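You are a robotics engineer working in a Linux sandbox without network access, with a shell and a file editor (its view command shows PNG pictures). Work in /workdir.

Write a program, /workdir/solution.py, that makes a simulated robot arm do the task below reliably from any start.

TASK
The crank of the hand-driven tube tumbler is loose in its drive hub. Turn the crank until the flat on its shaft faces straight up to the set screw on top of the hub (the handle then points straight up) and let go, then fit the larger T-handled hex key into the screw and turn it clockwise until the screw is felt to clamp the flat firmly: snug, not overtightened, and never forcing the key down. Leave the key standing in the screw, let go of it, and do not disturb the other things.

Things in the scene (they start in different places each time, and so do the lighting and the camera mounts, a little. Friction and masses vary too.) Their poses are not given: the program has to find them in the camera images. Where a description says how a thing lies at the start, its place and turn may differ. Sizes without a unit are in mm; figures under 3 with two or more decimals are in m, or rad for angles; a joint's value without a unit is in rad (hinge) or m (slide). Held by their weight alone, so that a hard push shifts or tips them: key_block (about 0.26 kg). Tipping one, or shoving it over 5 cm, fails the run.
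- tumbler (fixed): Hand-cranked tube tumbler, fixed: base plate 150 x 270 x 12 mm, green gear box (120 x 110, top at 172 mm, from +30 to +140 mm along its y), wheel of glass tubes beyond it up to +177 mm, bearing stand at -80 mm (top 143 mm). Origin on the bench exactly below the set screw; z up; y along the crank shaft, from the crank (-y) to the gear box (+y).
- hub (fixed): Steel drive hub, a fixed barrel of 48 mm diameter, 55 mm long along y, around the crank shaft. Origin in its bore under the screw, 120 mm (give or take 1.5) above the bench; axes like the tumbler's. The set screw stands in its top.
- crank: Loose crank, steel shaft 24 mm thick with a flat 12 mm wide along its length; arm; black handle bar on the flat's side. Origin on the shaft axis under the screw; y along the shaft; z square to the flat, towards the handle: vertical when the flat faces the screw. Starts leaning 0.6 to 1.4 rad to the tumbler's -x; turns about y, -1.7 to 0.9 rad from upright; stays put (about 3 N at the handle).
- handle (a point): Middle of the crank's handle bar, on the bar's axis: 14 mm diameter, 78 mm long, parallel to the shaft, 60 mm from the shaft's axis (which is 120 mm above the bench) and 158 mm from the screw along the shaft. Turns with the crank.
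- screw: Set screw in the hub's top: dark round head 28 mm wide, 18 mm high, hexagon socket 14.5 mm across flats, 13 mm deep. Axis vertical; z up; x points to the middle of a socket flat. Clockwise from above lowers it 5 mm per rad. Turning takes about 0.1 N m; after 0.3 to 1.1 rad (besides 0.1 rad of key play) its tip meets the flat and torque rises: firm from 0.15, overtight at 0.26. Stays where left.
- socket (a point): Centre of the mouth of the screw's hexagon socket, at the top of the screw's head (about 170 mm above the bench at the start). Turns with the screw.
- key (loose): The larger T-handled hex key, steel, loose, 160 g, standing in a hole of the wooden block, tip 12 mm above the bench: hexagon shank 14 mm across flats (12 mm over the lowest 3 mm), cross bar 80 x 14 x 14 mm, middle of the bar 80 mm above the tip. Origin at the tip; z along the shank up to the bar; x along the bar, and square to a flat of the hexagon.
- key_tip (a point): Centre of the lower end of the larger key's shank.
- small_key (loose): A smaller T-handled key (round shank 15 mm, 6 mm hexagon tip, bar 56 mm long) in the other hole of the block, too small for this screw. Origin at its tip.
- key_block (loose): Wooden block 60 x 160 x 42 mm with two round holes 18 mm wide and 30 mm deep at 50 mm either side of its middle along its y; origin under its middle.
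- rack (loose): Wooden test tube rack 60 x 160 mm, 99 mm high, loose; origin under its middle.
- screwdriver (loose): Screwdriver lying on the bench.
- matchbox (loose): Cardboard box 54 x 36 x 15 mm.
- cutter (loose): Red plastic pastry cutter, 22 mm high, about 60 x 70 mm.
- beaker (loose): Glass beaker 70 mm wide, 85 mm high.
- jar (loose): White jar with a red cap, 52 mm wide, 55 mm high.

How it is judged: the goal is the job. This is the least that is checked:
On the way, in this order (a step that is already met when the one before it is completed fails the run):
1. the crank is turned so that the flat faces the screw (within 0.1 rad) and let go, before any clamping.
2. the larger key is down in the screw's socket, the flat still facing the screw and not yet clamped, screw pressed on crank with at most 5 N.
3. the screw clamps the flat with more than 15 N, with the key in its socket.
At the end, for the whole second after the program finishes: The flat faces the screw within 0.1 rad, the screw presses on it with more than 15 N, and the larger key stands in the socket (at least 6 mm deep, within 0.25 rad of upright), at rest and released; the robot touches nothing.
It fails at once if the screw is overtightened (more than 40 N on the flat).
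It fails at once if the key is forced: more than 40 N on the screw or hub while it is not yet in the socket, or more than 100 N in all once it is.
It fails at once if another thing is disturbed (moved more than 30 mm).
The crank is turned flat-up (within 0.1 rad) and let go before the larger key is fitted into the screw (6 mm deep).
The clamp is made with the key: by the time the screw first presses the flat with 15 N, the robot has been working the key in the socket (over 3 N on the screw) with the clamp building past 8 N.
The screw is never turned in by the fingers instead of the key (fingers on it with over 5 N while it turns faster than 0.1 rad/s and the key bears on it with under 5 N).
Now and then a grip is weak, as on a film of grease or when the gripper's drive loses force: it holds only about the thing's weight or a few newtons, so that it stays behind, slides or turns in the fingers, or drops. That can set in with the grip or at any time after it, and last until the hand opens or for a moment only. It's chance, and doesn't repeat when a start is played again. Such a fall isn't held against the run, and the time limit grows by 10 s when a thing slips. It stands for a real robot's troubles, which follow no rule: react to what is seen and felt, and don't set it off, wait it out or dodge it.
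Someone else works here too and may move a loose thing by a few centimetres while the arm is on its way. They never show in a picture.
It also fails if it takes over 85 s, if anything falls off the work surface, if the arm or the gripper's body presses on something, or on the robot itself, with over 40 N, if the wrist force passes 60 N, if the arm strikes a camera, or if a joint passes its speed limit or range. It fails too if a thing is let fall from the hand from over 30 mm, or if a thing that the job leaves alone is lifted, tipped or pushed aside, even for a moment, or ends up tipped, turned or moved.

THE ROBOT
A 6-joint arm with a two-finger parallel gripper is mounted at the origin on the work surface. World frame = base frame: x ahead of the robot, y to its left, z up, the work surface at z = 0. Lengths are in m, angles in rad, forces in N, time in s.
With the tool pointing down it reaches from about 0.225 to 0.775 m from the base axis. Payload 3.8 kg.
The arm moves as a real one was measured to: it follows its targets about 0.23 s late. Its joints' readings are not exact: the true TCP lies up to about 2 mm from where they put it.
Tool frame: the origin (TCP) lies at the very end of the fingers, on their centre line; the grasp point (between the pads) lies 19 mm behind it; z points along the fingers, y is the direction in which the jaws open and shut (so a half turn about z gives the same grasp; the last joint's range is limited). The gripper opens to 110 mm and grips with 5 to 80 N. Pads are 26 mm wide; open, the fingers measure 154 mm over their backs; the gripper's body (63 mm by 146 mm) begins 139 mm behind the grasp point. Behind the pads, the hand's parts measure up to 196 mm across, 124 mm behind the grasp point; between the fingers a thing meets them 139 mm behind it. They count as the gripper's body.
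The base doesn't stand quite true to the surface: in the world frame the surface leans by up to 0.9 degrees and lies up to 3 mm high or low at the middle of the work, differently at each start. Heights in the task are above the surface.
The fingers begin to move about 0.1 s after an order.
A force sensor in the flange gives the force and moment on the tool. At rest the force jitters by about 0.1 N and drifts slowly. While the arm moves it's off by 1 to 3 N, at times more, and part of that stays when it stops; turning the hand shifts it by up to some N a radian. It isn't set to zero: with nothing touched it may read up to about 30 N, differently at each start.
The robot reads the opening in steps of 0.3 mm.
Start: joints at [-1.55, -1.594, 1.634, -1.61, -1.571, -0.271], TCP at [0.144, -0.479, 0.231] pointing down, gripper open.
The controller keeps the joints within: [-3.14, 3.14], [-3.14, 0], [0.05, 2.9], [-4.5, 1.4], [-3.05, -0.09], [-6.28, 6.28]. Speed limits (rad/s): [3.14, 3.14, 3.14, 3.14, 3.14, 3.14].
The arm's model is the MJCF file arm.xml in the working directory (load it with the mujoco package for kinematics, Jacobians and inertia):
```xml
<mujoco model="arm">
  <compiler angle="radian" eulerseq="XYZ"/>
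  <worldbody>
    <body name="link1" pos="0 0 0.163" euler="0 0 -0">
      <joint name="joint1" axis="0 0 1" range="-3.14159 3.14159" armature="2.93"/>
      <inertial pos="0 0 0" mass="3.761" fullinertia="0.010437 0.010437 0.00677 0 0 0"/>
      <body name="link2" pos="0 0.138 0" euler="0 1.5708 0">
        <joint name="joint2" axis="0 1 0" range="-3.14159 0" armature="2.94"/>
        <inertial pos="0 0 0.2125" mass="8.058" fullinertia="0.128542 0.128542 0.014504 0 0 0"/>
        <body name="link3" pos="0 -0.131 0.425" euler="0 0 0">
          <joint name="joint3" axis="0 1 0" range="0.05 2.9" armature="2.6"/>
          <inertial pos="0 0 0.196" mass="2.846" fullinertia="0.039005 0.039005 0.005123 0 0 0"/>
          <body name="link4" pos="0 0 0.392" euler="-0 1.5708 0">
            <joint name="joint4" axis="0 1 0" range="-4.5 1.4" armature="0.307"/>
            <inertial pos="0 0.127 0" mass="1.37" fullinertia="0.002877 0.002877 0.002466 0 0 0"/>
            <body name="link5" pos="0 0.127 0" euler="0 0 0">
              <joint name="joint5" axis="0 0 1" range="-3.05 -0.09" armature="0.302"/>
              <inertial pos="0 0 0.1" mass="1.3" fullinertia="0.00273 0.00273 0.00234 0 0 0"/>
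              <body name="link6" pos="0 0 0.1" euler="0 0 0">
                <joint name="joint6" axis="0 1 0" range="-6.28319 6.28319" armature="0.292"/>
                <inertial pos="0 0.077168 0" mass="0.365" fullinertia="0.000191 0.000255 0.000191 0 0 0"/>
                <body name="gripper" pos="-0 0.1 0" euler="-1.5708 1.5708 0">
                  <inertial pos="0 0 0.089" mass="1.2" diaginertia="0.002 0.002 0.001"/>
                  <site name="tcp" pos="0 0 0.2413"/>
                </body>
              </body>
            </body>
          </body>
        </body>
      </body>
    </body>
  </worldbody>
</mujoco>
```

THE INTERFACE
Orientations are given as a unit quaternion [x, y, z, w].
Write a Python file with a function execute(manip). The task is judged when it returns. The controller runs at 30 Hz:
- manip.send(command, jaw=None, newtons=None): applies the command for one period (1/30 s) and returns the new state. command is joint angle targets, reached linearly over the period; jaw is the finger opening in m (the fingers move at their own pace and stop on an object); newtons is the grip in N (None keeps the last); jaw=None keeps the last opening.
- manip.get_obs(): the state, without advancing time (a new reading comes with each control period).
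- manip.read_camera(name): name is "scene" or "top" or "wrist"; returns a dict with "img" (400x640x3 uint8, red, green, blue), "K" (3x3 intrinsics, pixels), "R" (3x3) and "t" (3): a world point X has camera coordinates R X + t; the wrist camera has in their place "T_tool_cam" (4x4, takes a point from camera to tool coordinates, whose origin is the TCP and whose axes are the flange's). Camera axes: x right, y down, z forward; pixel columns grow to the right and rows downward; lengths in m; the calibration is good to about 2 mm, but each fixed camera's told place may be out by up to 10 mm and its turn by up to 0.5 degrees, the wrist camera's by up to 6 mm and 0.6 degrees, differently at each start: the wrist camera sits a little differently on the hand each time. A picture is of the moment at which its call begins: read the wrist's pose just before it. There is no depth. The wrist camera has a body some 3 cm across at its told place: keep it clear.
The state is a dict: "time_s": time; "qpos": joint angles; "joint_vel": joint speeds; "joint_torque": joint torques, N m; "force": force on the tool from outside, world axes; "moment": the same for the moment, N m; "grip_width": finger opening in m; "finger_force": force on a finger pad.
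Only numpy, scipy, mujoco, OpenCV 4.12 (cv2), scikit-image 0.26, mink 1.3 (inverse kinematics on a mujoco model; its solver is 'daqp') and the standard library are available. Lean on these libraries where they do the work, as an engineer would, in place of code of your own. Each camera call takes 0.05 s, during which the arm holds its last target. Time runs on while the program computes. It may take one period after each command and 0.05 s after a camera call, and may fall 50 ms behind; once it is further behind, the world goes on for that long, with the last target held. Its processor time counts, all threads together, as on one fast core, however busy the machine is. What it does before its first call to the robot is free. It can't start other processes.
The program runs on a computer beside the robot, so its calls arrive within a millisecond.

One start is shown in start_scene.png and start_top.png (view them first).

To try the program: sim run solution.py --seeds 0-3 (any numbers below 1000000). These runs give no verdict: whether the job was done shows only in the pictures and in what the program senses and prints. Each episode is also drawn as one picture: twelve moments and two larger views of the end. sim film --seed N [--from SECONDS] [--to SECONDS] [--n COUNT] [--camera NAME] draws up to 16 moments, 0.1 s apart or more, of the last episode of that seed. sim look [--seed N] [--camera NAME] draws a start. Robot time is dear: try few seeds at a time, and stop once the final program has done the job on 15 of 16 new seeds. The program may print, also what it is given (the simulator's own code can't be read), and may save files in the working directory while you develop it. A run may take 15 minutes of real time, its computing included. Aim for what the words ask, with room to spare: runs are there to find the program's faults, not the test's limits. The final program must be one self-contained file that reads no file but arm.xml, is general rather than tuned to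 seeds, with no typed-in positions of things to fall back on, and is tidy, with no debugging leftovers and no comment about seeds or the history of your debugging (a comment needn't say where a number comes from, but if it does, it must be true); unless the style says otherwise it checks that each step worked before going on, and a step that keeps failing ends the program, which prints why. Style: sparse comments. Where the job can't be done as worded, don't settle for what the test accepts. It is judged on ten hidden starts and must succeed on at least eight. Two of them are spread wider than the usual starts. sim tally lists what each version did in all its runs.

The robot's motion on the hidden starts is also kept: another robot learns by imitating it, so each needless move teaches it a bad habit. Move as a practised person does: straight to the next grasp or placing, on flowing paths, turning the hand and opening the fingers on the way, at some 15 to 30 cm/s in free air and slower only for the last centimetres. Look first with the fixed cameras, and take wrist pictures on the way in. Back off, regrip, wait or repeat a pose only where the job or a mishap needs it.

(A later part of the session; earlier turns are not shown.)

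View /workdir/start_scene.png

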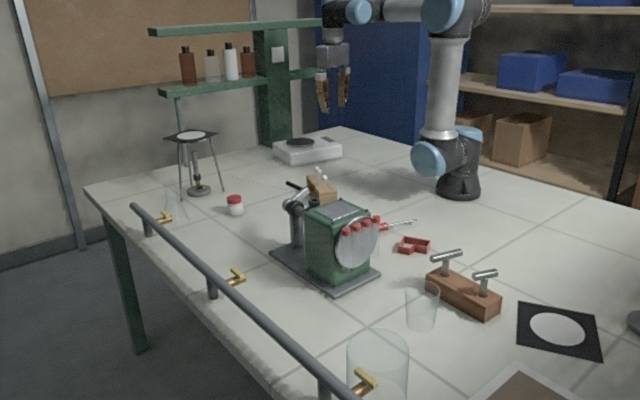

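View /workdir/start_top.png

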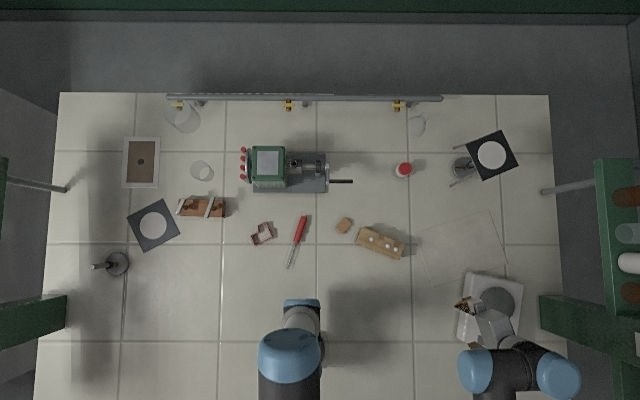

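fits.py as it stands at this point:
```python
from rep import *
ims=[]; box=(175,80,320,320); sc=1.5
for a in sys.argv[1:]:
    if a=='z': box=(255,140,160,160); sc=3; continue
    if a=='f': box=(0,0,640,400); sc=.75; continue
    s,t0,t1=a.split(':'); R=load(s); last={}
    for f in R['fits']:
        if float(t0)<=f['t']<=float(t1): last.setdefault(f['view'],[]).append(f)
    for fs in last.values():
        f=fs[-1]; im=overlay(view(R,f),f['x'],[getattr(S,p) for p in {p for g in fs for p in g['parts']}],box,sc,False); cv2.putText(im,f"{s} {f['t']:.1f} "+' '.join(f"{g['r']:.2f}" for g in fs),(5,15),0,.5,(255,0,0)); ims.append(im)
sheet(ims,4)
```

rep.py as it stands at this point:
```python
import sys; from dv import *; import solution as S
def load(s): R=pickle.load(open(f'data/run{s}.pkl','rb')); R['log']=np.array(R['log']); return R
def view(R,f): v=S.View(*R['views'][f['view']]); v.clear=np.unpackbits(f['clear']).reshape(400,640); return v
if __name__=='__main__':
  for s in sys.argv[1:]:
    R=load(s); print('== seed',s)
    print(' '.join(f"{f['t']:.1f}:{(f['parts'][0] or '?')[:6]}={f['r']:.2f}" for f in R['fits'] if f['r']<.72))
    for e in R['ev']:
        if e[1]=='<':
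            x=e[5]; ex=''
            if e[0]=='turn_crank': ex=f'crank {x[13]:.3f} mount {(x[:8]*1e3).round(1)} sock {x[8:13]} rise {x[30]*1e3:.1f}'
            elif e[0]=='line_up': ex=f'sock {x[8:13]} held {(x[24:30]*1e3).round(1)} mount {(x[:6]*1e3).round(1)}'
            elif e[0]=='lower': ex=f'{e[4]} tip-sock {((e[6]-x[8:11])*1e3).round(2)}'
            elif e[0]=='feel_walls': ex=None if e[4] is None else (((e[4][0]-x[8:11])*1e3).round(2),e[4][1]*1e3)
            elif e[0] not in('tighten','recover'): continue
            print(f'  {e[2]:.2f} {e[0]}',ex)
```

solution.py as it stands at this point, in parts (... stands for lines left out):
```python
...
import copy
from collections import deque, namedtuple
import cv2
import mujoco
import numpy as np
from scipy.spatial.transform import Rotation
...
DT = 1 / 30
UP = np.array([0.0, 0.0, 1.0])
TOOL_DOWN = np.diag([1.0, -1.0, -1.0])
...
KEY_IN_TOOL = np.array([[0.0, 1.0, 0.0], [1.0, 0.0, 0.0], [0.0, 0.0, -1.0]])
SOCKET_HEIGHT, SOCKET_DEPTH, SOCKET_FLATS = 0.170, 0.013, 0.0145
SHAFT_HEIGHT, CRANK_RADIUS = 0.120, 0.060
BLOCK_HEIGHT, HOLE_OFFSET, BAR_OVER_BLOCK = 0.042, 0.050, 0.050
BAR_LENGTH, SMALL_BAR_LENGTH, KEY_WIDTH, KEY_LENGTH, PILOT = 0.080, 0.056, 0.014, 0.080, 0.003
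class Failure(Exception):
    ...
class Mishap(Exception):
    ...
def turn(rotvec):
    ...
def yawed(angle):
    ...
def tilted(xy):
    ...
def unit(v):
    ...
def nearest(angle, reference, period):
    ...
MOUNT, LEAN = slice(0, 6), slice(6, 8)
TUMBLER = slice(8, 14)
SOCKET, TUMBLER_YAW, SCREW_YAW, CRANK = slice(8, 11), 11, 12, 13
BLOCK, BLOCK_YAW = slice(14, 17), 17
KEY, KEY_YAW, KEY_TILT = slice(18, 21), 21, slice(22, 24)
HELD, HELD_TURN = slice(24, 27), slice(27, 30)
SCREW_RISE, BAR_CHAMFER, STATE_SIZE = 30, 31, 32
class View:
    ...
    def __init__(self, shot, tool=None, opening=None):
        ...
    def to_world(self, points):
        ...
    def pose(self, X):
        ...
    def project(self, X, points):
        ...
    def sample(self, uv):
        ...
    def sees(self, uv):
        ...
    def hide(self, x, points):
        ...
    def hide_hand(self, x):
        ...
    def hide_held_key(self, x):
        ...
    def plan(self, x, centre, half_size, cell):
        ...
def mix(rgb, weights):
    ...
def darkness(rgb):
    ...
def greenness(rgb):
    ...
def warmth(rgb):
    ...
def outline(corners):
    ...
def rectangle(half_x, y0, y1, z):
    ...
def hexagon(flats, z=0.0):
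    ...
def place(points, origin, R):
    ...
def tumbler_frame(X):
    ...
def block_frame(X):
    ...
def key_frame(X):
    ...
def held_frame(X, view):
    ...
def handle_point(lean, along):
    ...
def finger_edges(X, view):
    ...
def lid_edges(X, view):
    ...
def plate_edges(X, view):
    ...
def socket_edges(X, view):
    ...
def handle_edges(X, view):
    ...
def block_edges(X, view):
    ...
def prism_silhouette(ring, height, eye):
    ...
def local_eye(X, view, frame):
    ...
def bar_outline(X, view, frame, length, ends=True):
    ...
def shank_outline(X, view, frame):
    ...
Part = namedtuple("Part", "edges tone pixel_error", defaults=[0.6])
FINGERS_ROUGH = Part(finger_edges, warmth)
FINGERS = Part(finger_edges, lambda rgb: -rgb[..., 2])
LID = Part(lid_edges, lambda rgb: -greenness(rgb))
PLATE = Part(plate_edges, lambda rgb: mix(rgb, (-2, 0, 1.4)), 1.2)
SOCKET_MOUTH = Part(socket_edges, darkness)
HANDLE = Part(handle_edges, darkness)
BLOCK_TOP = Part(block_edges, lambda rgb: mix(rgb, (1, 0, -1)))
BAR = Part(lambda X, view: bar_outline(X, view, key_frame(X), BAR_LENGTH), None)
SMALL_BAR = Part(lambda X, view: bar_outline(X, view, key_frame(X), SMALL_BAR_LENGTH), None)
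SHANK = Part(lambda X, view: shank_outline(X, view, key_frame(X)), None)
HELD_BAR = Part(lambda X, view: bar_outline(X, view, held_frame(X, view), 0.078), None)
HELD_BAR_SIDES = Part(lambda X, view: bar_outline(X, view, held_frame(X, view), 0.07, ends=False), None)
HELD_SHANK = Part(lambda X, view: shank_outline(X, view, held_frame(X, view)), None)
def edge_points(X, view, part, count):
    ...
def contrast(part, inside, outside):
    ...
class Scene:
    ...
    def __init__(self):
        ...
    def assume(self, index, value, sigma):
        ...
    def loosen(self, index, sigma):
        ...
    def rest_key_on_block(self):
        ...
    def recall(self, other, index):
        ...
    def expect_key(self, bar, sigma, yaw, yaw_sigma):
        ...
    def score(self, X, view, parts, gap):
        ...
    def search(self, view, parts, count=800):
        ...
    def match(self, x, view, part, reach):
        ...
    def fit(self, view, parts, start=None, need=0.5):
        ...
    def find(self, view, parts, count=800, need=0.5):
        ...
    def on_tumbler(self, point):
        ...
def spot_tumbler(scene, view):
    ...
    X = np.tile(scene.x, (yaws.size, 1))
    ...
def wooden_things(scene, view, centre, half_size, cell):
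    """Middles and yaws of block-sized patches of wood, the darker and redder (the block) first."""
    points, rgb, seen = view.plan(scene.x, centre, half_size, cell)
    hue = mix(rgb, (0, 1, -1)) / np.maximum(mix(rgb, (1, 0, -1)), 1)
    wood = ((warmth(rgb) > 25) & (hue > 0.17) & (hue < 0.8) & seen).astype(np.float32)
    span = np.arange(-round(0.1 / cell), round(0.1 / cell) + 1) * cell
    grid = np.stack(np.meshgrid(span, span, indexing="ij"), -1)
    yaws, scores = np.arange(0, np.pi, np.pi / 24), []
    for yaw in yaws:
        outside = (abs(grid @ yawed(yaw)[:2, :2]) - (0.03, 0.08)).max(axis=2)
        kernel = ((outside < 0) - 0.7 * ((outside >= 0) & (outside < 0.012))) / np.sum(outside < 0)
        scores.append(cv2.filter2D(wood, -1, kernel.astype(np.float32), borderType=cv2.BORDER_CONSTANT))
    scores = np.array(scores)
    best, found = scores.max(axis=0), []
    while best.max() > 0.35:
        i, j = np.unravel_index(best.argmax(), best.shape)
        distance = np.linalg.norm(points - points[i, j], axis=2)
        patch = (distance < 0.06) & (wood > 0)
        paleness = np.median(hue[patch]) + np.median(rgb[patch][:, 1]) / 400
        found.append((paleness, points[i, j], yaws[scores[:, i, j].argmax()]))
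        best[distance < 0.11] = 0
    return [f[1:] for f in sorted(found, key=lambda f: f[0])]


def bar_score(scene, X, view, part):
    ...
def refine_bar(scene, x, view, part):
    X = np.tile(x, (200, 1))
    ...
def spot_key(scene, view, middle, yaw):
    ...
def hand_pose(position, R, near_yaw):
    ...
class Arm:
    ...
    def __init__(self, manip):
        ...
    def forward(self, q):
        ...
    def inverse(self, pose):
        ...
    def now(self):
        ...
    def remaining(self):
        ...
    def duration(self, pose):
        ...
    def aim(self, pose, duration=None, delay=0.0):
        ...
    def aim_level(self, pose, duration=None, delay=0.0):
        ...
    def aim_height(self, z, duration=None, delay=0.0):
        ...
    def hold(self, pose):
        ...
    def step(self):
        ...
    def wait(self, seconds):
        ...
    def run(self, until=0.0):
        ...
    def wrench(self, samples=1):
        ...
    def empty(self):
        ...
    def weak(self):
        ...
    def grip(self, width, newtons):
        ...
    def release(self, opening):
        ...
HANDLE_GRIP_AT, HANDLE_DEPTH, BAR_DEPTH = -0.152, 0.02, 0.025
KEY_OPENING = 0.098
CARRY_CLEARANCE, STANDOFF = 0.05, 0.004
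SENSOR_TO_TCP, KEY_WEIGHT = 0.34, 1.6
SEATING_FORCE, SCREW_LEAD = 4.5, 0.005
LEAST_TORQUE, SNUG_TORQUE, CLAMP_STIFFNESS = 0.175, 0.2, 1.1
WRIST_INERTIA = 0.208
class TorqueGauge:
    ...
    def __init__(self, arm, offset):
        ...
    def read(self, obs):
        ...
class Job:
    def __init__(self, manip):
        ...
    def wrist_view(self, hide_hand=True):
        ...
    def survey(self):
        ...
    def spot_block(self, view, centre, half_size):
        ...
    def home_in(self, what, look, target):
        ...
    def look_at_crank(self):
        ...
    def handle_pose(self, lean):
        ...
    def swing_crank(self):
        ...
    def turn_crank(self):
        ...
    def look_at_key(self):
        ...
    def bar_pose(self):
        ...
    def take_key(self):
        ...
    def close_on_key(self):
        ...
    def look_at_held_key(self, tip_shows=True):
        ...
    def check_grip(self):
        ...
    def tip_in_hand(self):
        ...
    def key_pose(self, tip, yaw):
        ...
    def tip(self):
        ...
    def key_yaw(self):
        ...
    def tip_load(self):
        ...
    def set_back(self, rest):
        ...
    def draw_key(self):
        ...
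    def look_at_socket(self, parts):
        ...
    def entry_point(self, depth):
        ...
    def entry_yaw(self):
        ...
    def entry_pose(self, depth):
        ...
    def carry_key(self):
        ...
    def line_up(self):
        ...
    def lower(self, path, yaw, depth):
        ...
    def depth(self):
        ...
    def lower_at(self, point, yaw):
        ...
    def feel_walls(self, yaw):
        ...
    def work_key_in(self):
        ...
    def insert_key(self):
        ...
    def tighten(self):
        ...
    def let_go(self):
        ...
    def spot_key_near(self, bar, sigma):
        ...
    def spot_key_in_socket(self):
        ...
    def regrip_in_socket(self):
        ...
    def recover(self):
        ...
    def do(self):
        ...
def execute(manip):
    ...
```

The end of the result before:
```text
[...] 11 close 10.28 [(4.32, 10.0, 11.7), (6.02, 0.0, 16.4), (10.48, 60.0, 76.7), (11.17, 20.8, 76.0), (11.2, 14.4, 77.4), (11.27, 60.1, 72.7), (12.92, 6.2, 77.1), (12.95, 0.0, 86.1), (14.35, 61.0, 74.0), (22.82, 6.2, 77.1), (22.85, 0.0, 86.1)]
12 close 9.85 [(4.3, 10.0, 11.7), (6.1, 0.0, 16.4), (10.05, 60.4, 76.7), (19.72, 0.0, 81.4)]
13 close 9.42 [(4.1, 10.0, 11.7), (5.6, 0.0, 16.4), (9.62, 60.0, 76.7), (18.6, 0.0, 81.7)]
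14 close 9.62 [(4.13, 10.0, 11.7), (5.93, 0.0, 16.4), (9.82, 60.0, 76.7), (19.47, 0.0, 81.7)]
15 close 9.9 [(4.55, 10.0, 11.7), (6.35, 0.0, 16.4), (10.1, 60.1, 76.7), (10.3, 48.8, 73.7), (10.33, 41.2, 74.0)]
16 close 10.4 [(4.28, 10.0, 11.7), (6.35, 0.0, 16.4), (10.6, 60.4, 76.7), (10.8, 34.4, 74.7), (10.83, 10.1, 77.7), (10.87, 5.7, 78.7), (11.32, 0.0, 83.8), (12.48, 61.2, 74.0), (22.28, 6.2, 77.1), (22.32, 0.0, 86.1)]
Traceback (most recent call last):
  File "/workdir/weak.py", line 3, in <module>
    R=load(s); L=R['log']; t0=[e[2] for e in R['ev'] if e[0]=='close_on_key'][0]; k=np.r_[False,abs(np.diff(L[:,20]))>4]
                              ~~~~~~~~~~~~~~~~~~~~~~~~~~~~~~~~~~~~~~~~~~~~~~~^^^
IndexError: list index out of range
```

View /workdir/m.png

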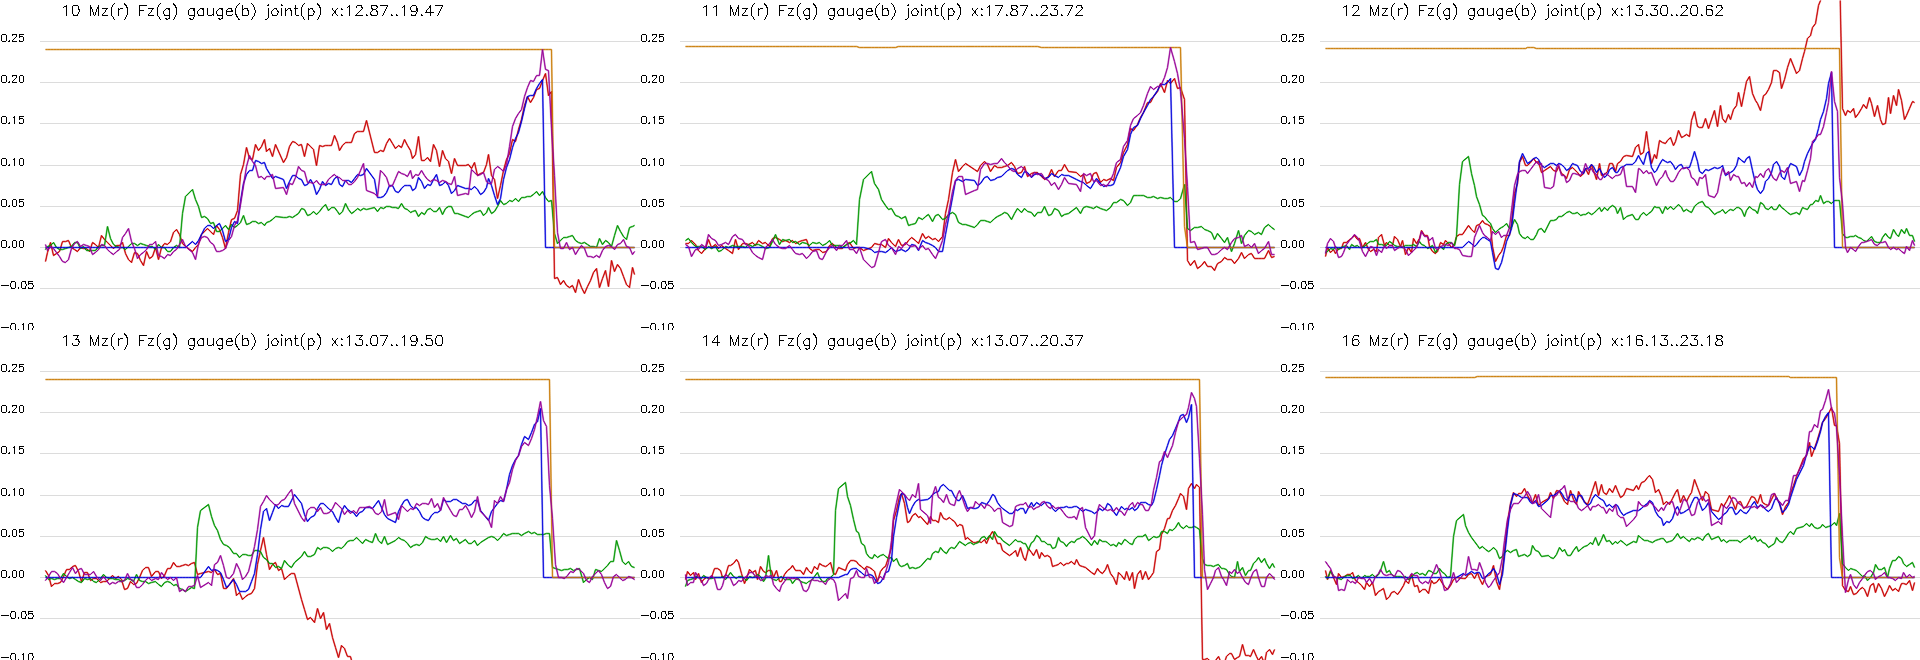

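```bash
cd /workdir; export OMP_NUM_THREADS=1; python fits.py 15:11.7:12.7 15:8.3:8.8 14:7.7:8.2 11:16.1:16.8 15:2.1:2.3; python - <<'E'
from rep import *
R=load(17); v=S.View(*R['views'][0]); sc=S.Scene(); print(S.wooden_things(sc,v,np.array([.48,0,.042]),(.36,.62),.006)); sheet([cv2.resize(v.shot['img'][80:330,100:540],None,fx=3,fy=3,interpolation=cv2.INTER_CUBIC)],1,'m2.png')
E
```

View /workdir/m.png

View /workdir/m2.png

```text
[]
```

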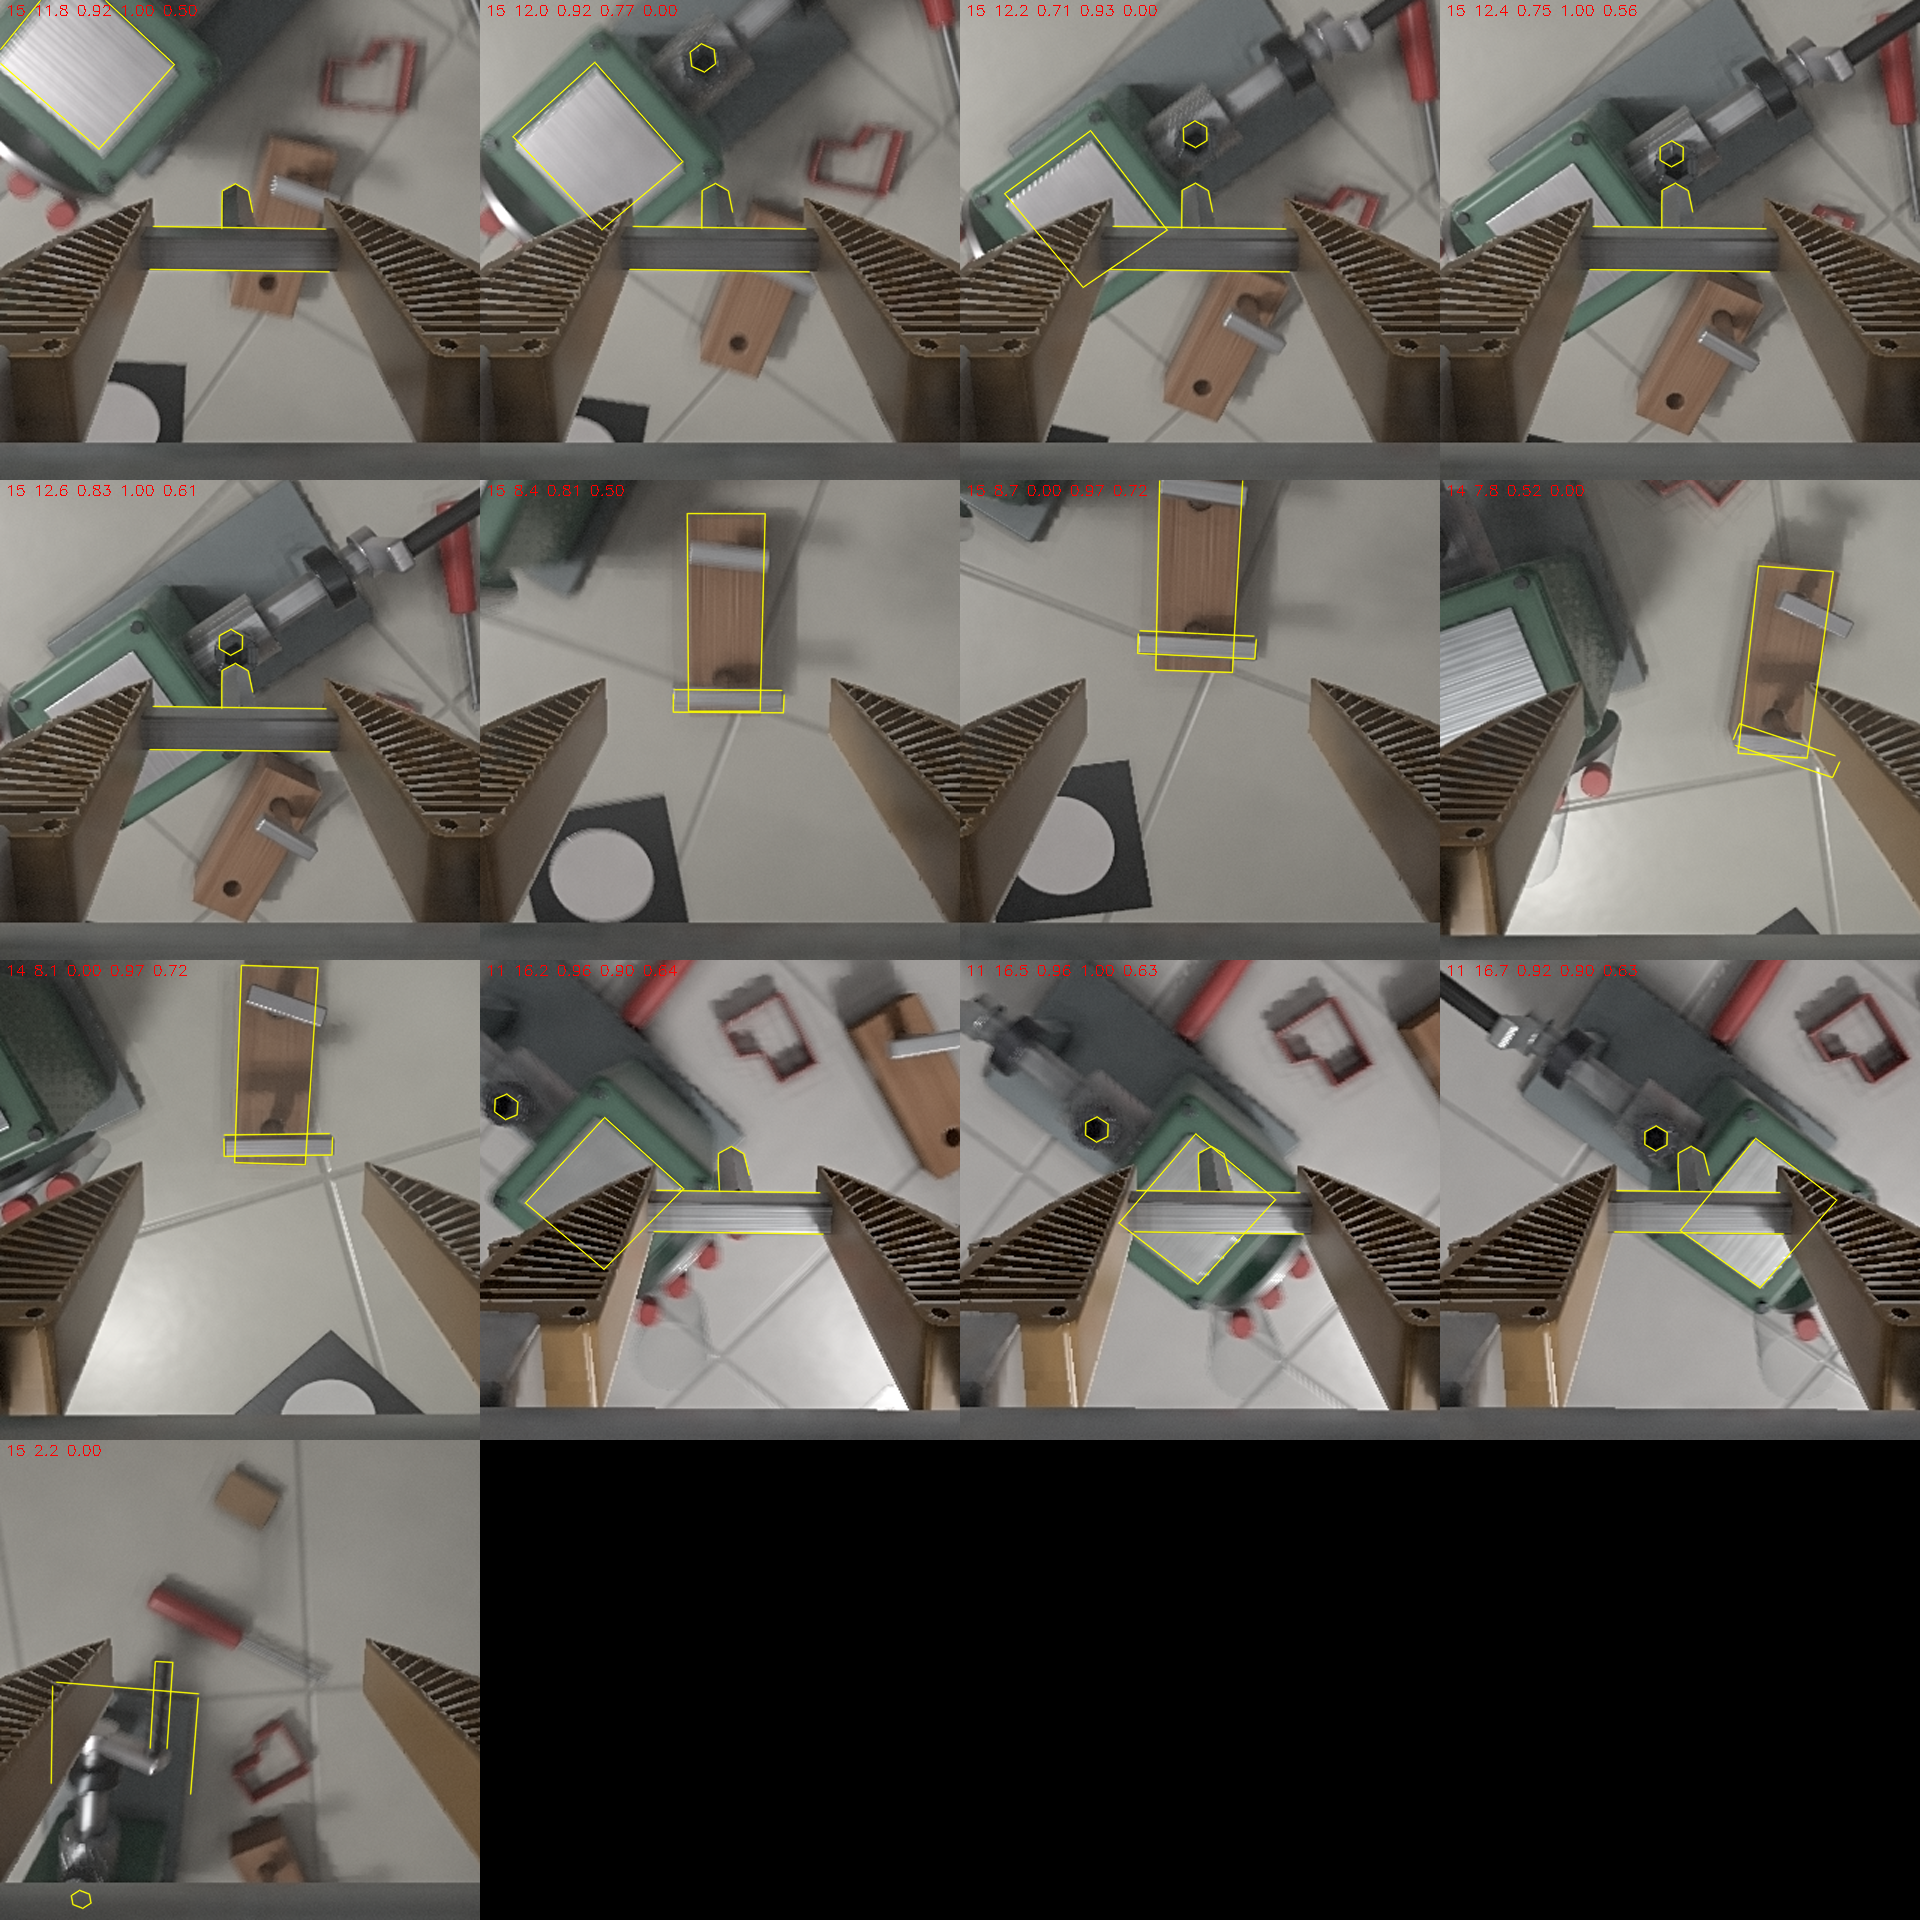

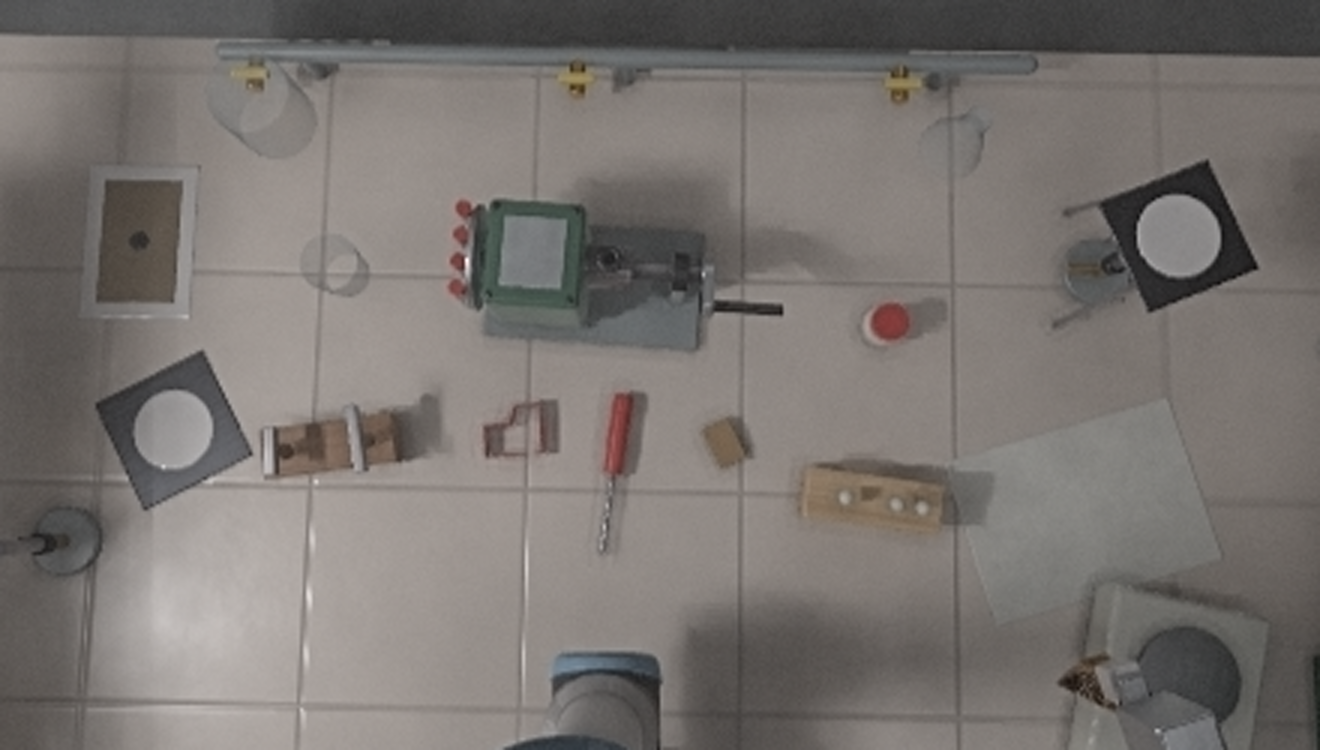

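```bash
cd /workdir; export OMP_NUM_THREADS=1; mkdir -p data/top; for s in $(seq 100 171); do f=$(sim look --seed $s --camera top | awk '{print $2}'); mv $f data/top/$s.png; done
python - <<'E'
def rep(a,b):
    global s
    assert a in s,a
    s=s.replace(a,b)
s=open('part_vis.py').read()
rep('''    hue = mix(rgb, (0, 1, -1)) / np.maximum(mix(rgb, (1, 0, -1)), 1)
    wood = ((warmth(rgb) > 25) & (hue > 0.17) & (hue < 0.8) & seen).astype(np.float32)
''','''    hue = mix(rgb, (0, 1, -1)) / np.maximum(mix(rgb, (1, 0, -1)), 1)
    warm = warmth(rgb) * ((hue > 0.1) & seen)
    wood = np.clip(4 * warm / max(cv2.blur(warm, (7, 7)).max(), 10) - 1, 0, 1).astype(np.float32)
''')
rep("(wood > 0)","(wood > 0.3)"); rep("best.max() > 0.35","best.max() > 0.3")
open('part_vis.py','w').write(s)
E
cat part_vis.py part_arm.py part_job.py > solution.py
cat > t4.py <<'E'
from rep import *
import glob,copy
base=pickle.load(open('data/s0.pkl','rb'))['top']; ims=[]
shots=[(s,load(s)['views'][0][0]) for s in range(18)]+[(s,dict(base,img=cv2.imread(f'data/top/{s}.png')[:,:,::-1].copy())) for s in range(100,172)]
for s,shot in shots:
    sc=S.Scene(); v=S.View(shot)
    try: S.spot_tumbler(sc,v)
    except S.Failure as e: print(s,e)
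    W=S.wooden_things(sc,v,np.array([.48,0,.042]),(.36,.62),.006); C=[copy.deepcopy(sc) for w in W]; r=[float(S.spot_key(c,v,*w)) for c,w in zip(C,W)]; x=C[0].x
    Rt=S.yawed(x[11]); pts=(x[18:21]+np.outer(np.linspace(-.088,.088,9),S.yawed(x[21])[:,0])-x[8:11])@Rt
    d=lambda lo,hi:np.linalg.norm(np.maximum(0,np.maximum(lo-pts[:,:2],pts[:,:2]-hi)),axis=1).min()
    cl=min(d([-.06,.03],[.06,.177]),d([-.02,-.197],[.02,0]))
    if cl<.05 or r[0]<.6 or any(r[1:]): print(s,np.round(r,2),'clear',round(cl,3),x[8:10],x[18:20])
    u,w=v.project(x[None],x[None,None,14:17])[0,0].astype(int); im=overlay(v,x,[S.BAR],(u-36,w-25,72,50),3,False); cv2.putText(im,str(s),(2,12),0,.45,(255,0,0)); ims.append(im)
sheet(ims,9)
E
python t4.py
```

View /workdir/m.png

```text
1 [1.   0.58 0.   0.  ] clear 0.302 [0.6456 0.0163] [ 0.3207 -0.3242]
5 [0.64 0.   0.  ] clear 0.019 [0.6605 0.0373] [0.53   0.2338]
6 [0.78 0.   0.56 0.  ] clear 0.279 [ 0.5175 -0.0424] [0.4342 0.4257]
9 [0.97 0.5 ] clear 0.269 [ 0.7041 -0.0454] [ 0.3592 -0.297 ]
10 [0.89 0.58] clear 0.117 [0.7103 0.0823] [ 0.4621 -0.1408]
11 [0.89 0.81 0.  ] clear 0.096 [0.5449 0.0783] [0.3446 0.3712]
12 [0.97 0.53 0.  ] clear 0.081 [0.6213 0.1048] [0.433  0.3268]
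14 [0.92 0.   0.  ] clear 0.034 [0.6085 0.051 ] [0.4047 0.2439]
16 [0.81 0.53 0.  ] clear 0.206 [ 0.638  -0.0166] [0.4446 0.3261]
103 [0.97 0.72 0.  ] clear 0.086 [0.5    0.0975] [ 0.4925 -0.2482]
105 [0.83 0.78] clear 0.265 [0.6206 0.0165] [ 0.499  -0.4668]
115 [0.89 0.   0.75 0.  ] clear 0.256 [0.5455 0.0096] [0.5437 0.4601]
117 [0.86 0.69] clear 0.148 [0.53   0.0968] [ 0.425  -0.2566]
118 [0.86 0.   0.  ] clear 0.0 [ 0.6575 -0.0046] [0.539  0.1101]
119 [0.78 0.   0.5  0.  ] clear 0.088 [0.5438 0.0849] [0.3488 0.3045]
121 [0.97 0.97 0.  ] clear 0.075 [0.5426 0.0418] [ 0.4618 -0.2523]
124 [0.83 0.72 0.  ] clear 0.057 [0.6825 0.0694] [0.4799 0.3094]
126 [0.94 0.   0.53 0.  ] clear 0.267 [ 0.6544 -0.0459] [0.3456 0.3192]
127 [0.92 0.   0.  ] clear 0.016 [ 0.6675 -0.0234] [0.4917 0.1394]
129 [0.78 0.   0.75] clear 0.34 [0.6514 0.0072] [ 0.3117 -0.3906]
130 [0.97 0.64] clear 0.228 [ 0.6753 -0.0264] [ 0.4183 -0.4102]
134 [1.   0.83] clear 0.22 [0.5963 0.0287] [ 0.4998 -0.3687]
136 [0.78 0.   0.  ] clear 0.024 [0.591  0.0932] [0.4793 0.3539]
137 [1. 0.] clear 0.03 [ 0.5488 -0.0281] [ 0.4223 -0.2285]
138 [0.58 0.   0.61] clear 0.26 [0.5556 0.0351] [ 0.3606 -0.3513]
144 [0.97 1.   0.  ] clear 0.133 [0.6143 0.0195] [ 0.4479 -0.2652]
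145 [0.   0.78 0.   0.  ] clear 0.026 [ 0.547 -0.027] [0.4752 0.1701]
146 [0.86 0.   0.64] clear 0.223 [ 0.6254 -0.0119] [0.3258 0.3212]
151 [0.97 0.58 0.  ] clear 0.157 [0.5539 0.0853] [ 0.4458 -0.25  ]
153 [1.   0.53] clear 0.232 [ 0.6906 -0.0025] [ 0.3831 -0.2785]
157 [1.   0.69 0.   0.  ] clear 0.194 [0.6793 0.0125] [ 0.4052 -0.257 ]
161 [0.89 0.72] clear 0.173 [0.5156 0.0706] [ 0.4846 -0.2997]
162 [0.94 0.5  0.  ] clear 0.046 [ 0.6424 -0.0336] [ 0.5226 -0.2906]
166 [0.64 0.92 0.  ] clear 0.226 [ 0.6967 -0.0233] [0.3521 0.0944]
168 [0.89 0.   0.72 0.  ] clear 0.171 [ 0.6803 -0.0749] [0.5065 0.2486]
171 [0.92 0.   0.72 0.   0.  ] clear 0.308 [0.7028 0.1389] [ 0.4585 -0.3097]
```

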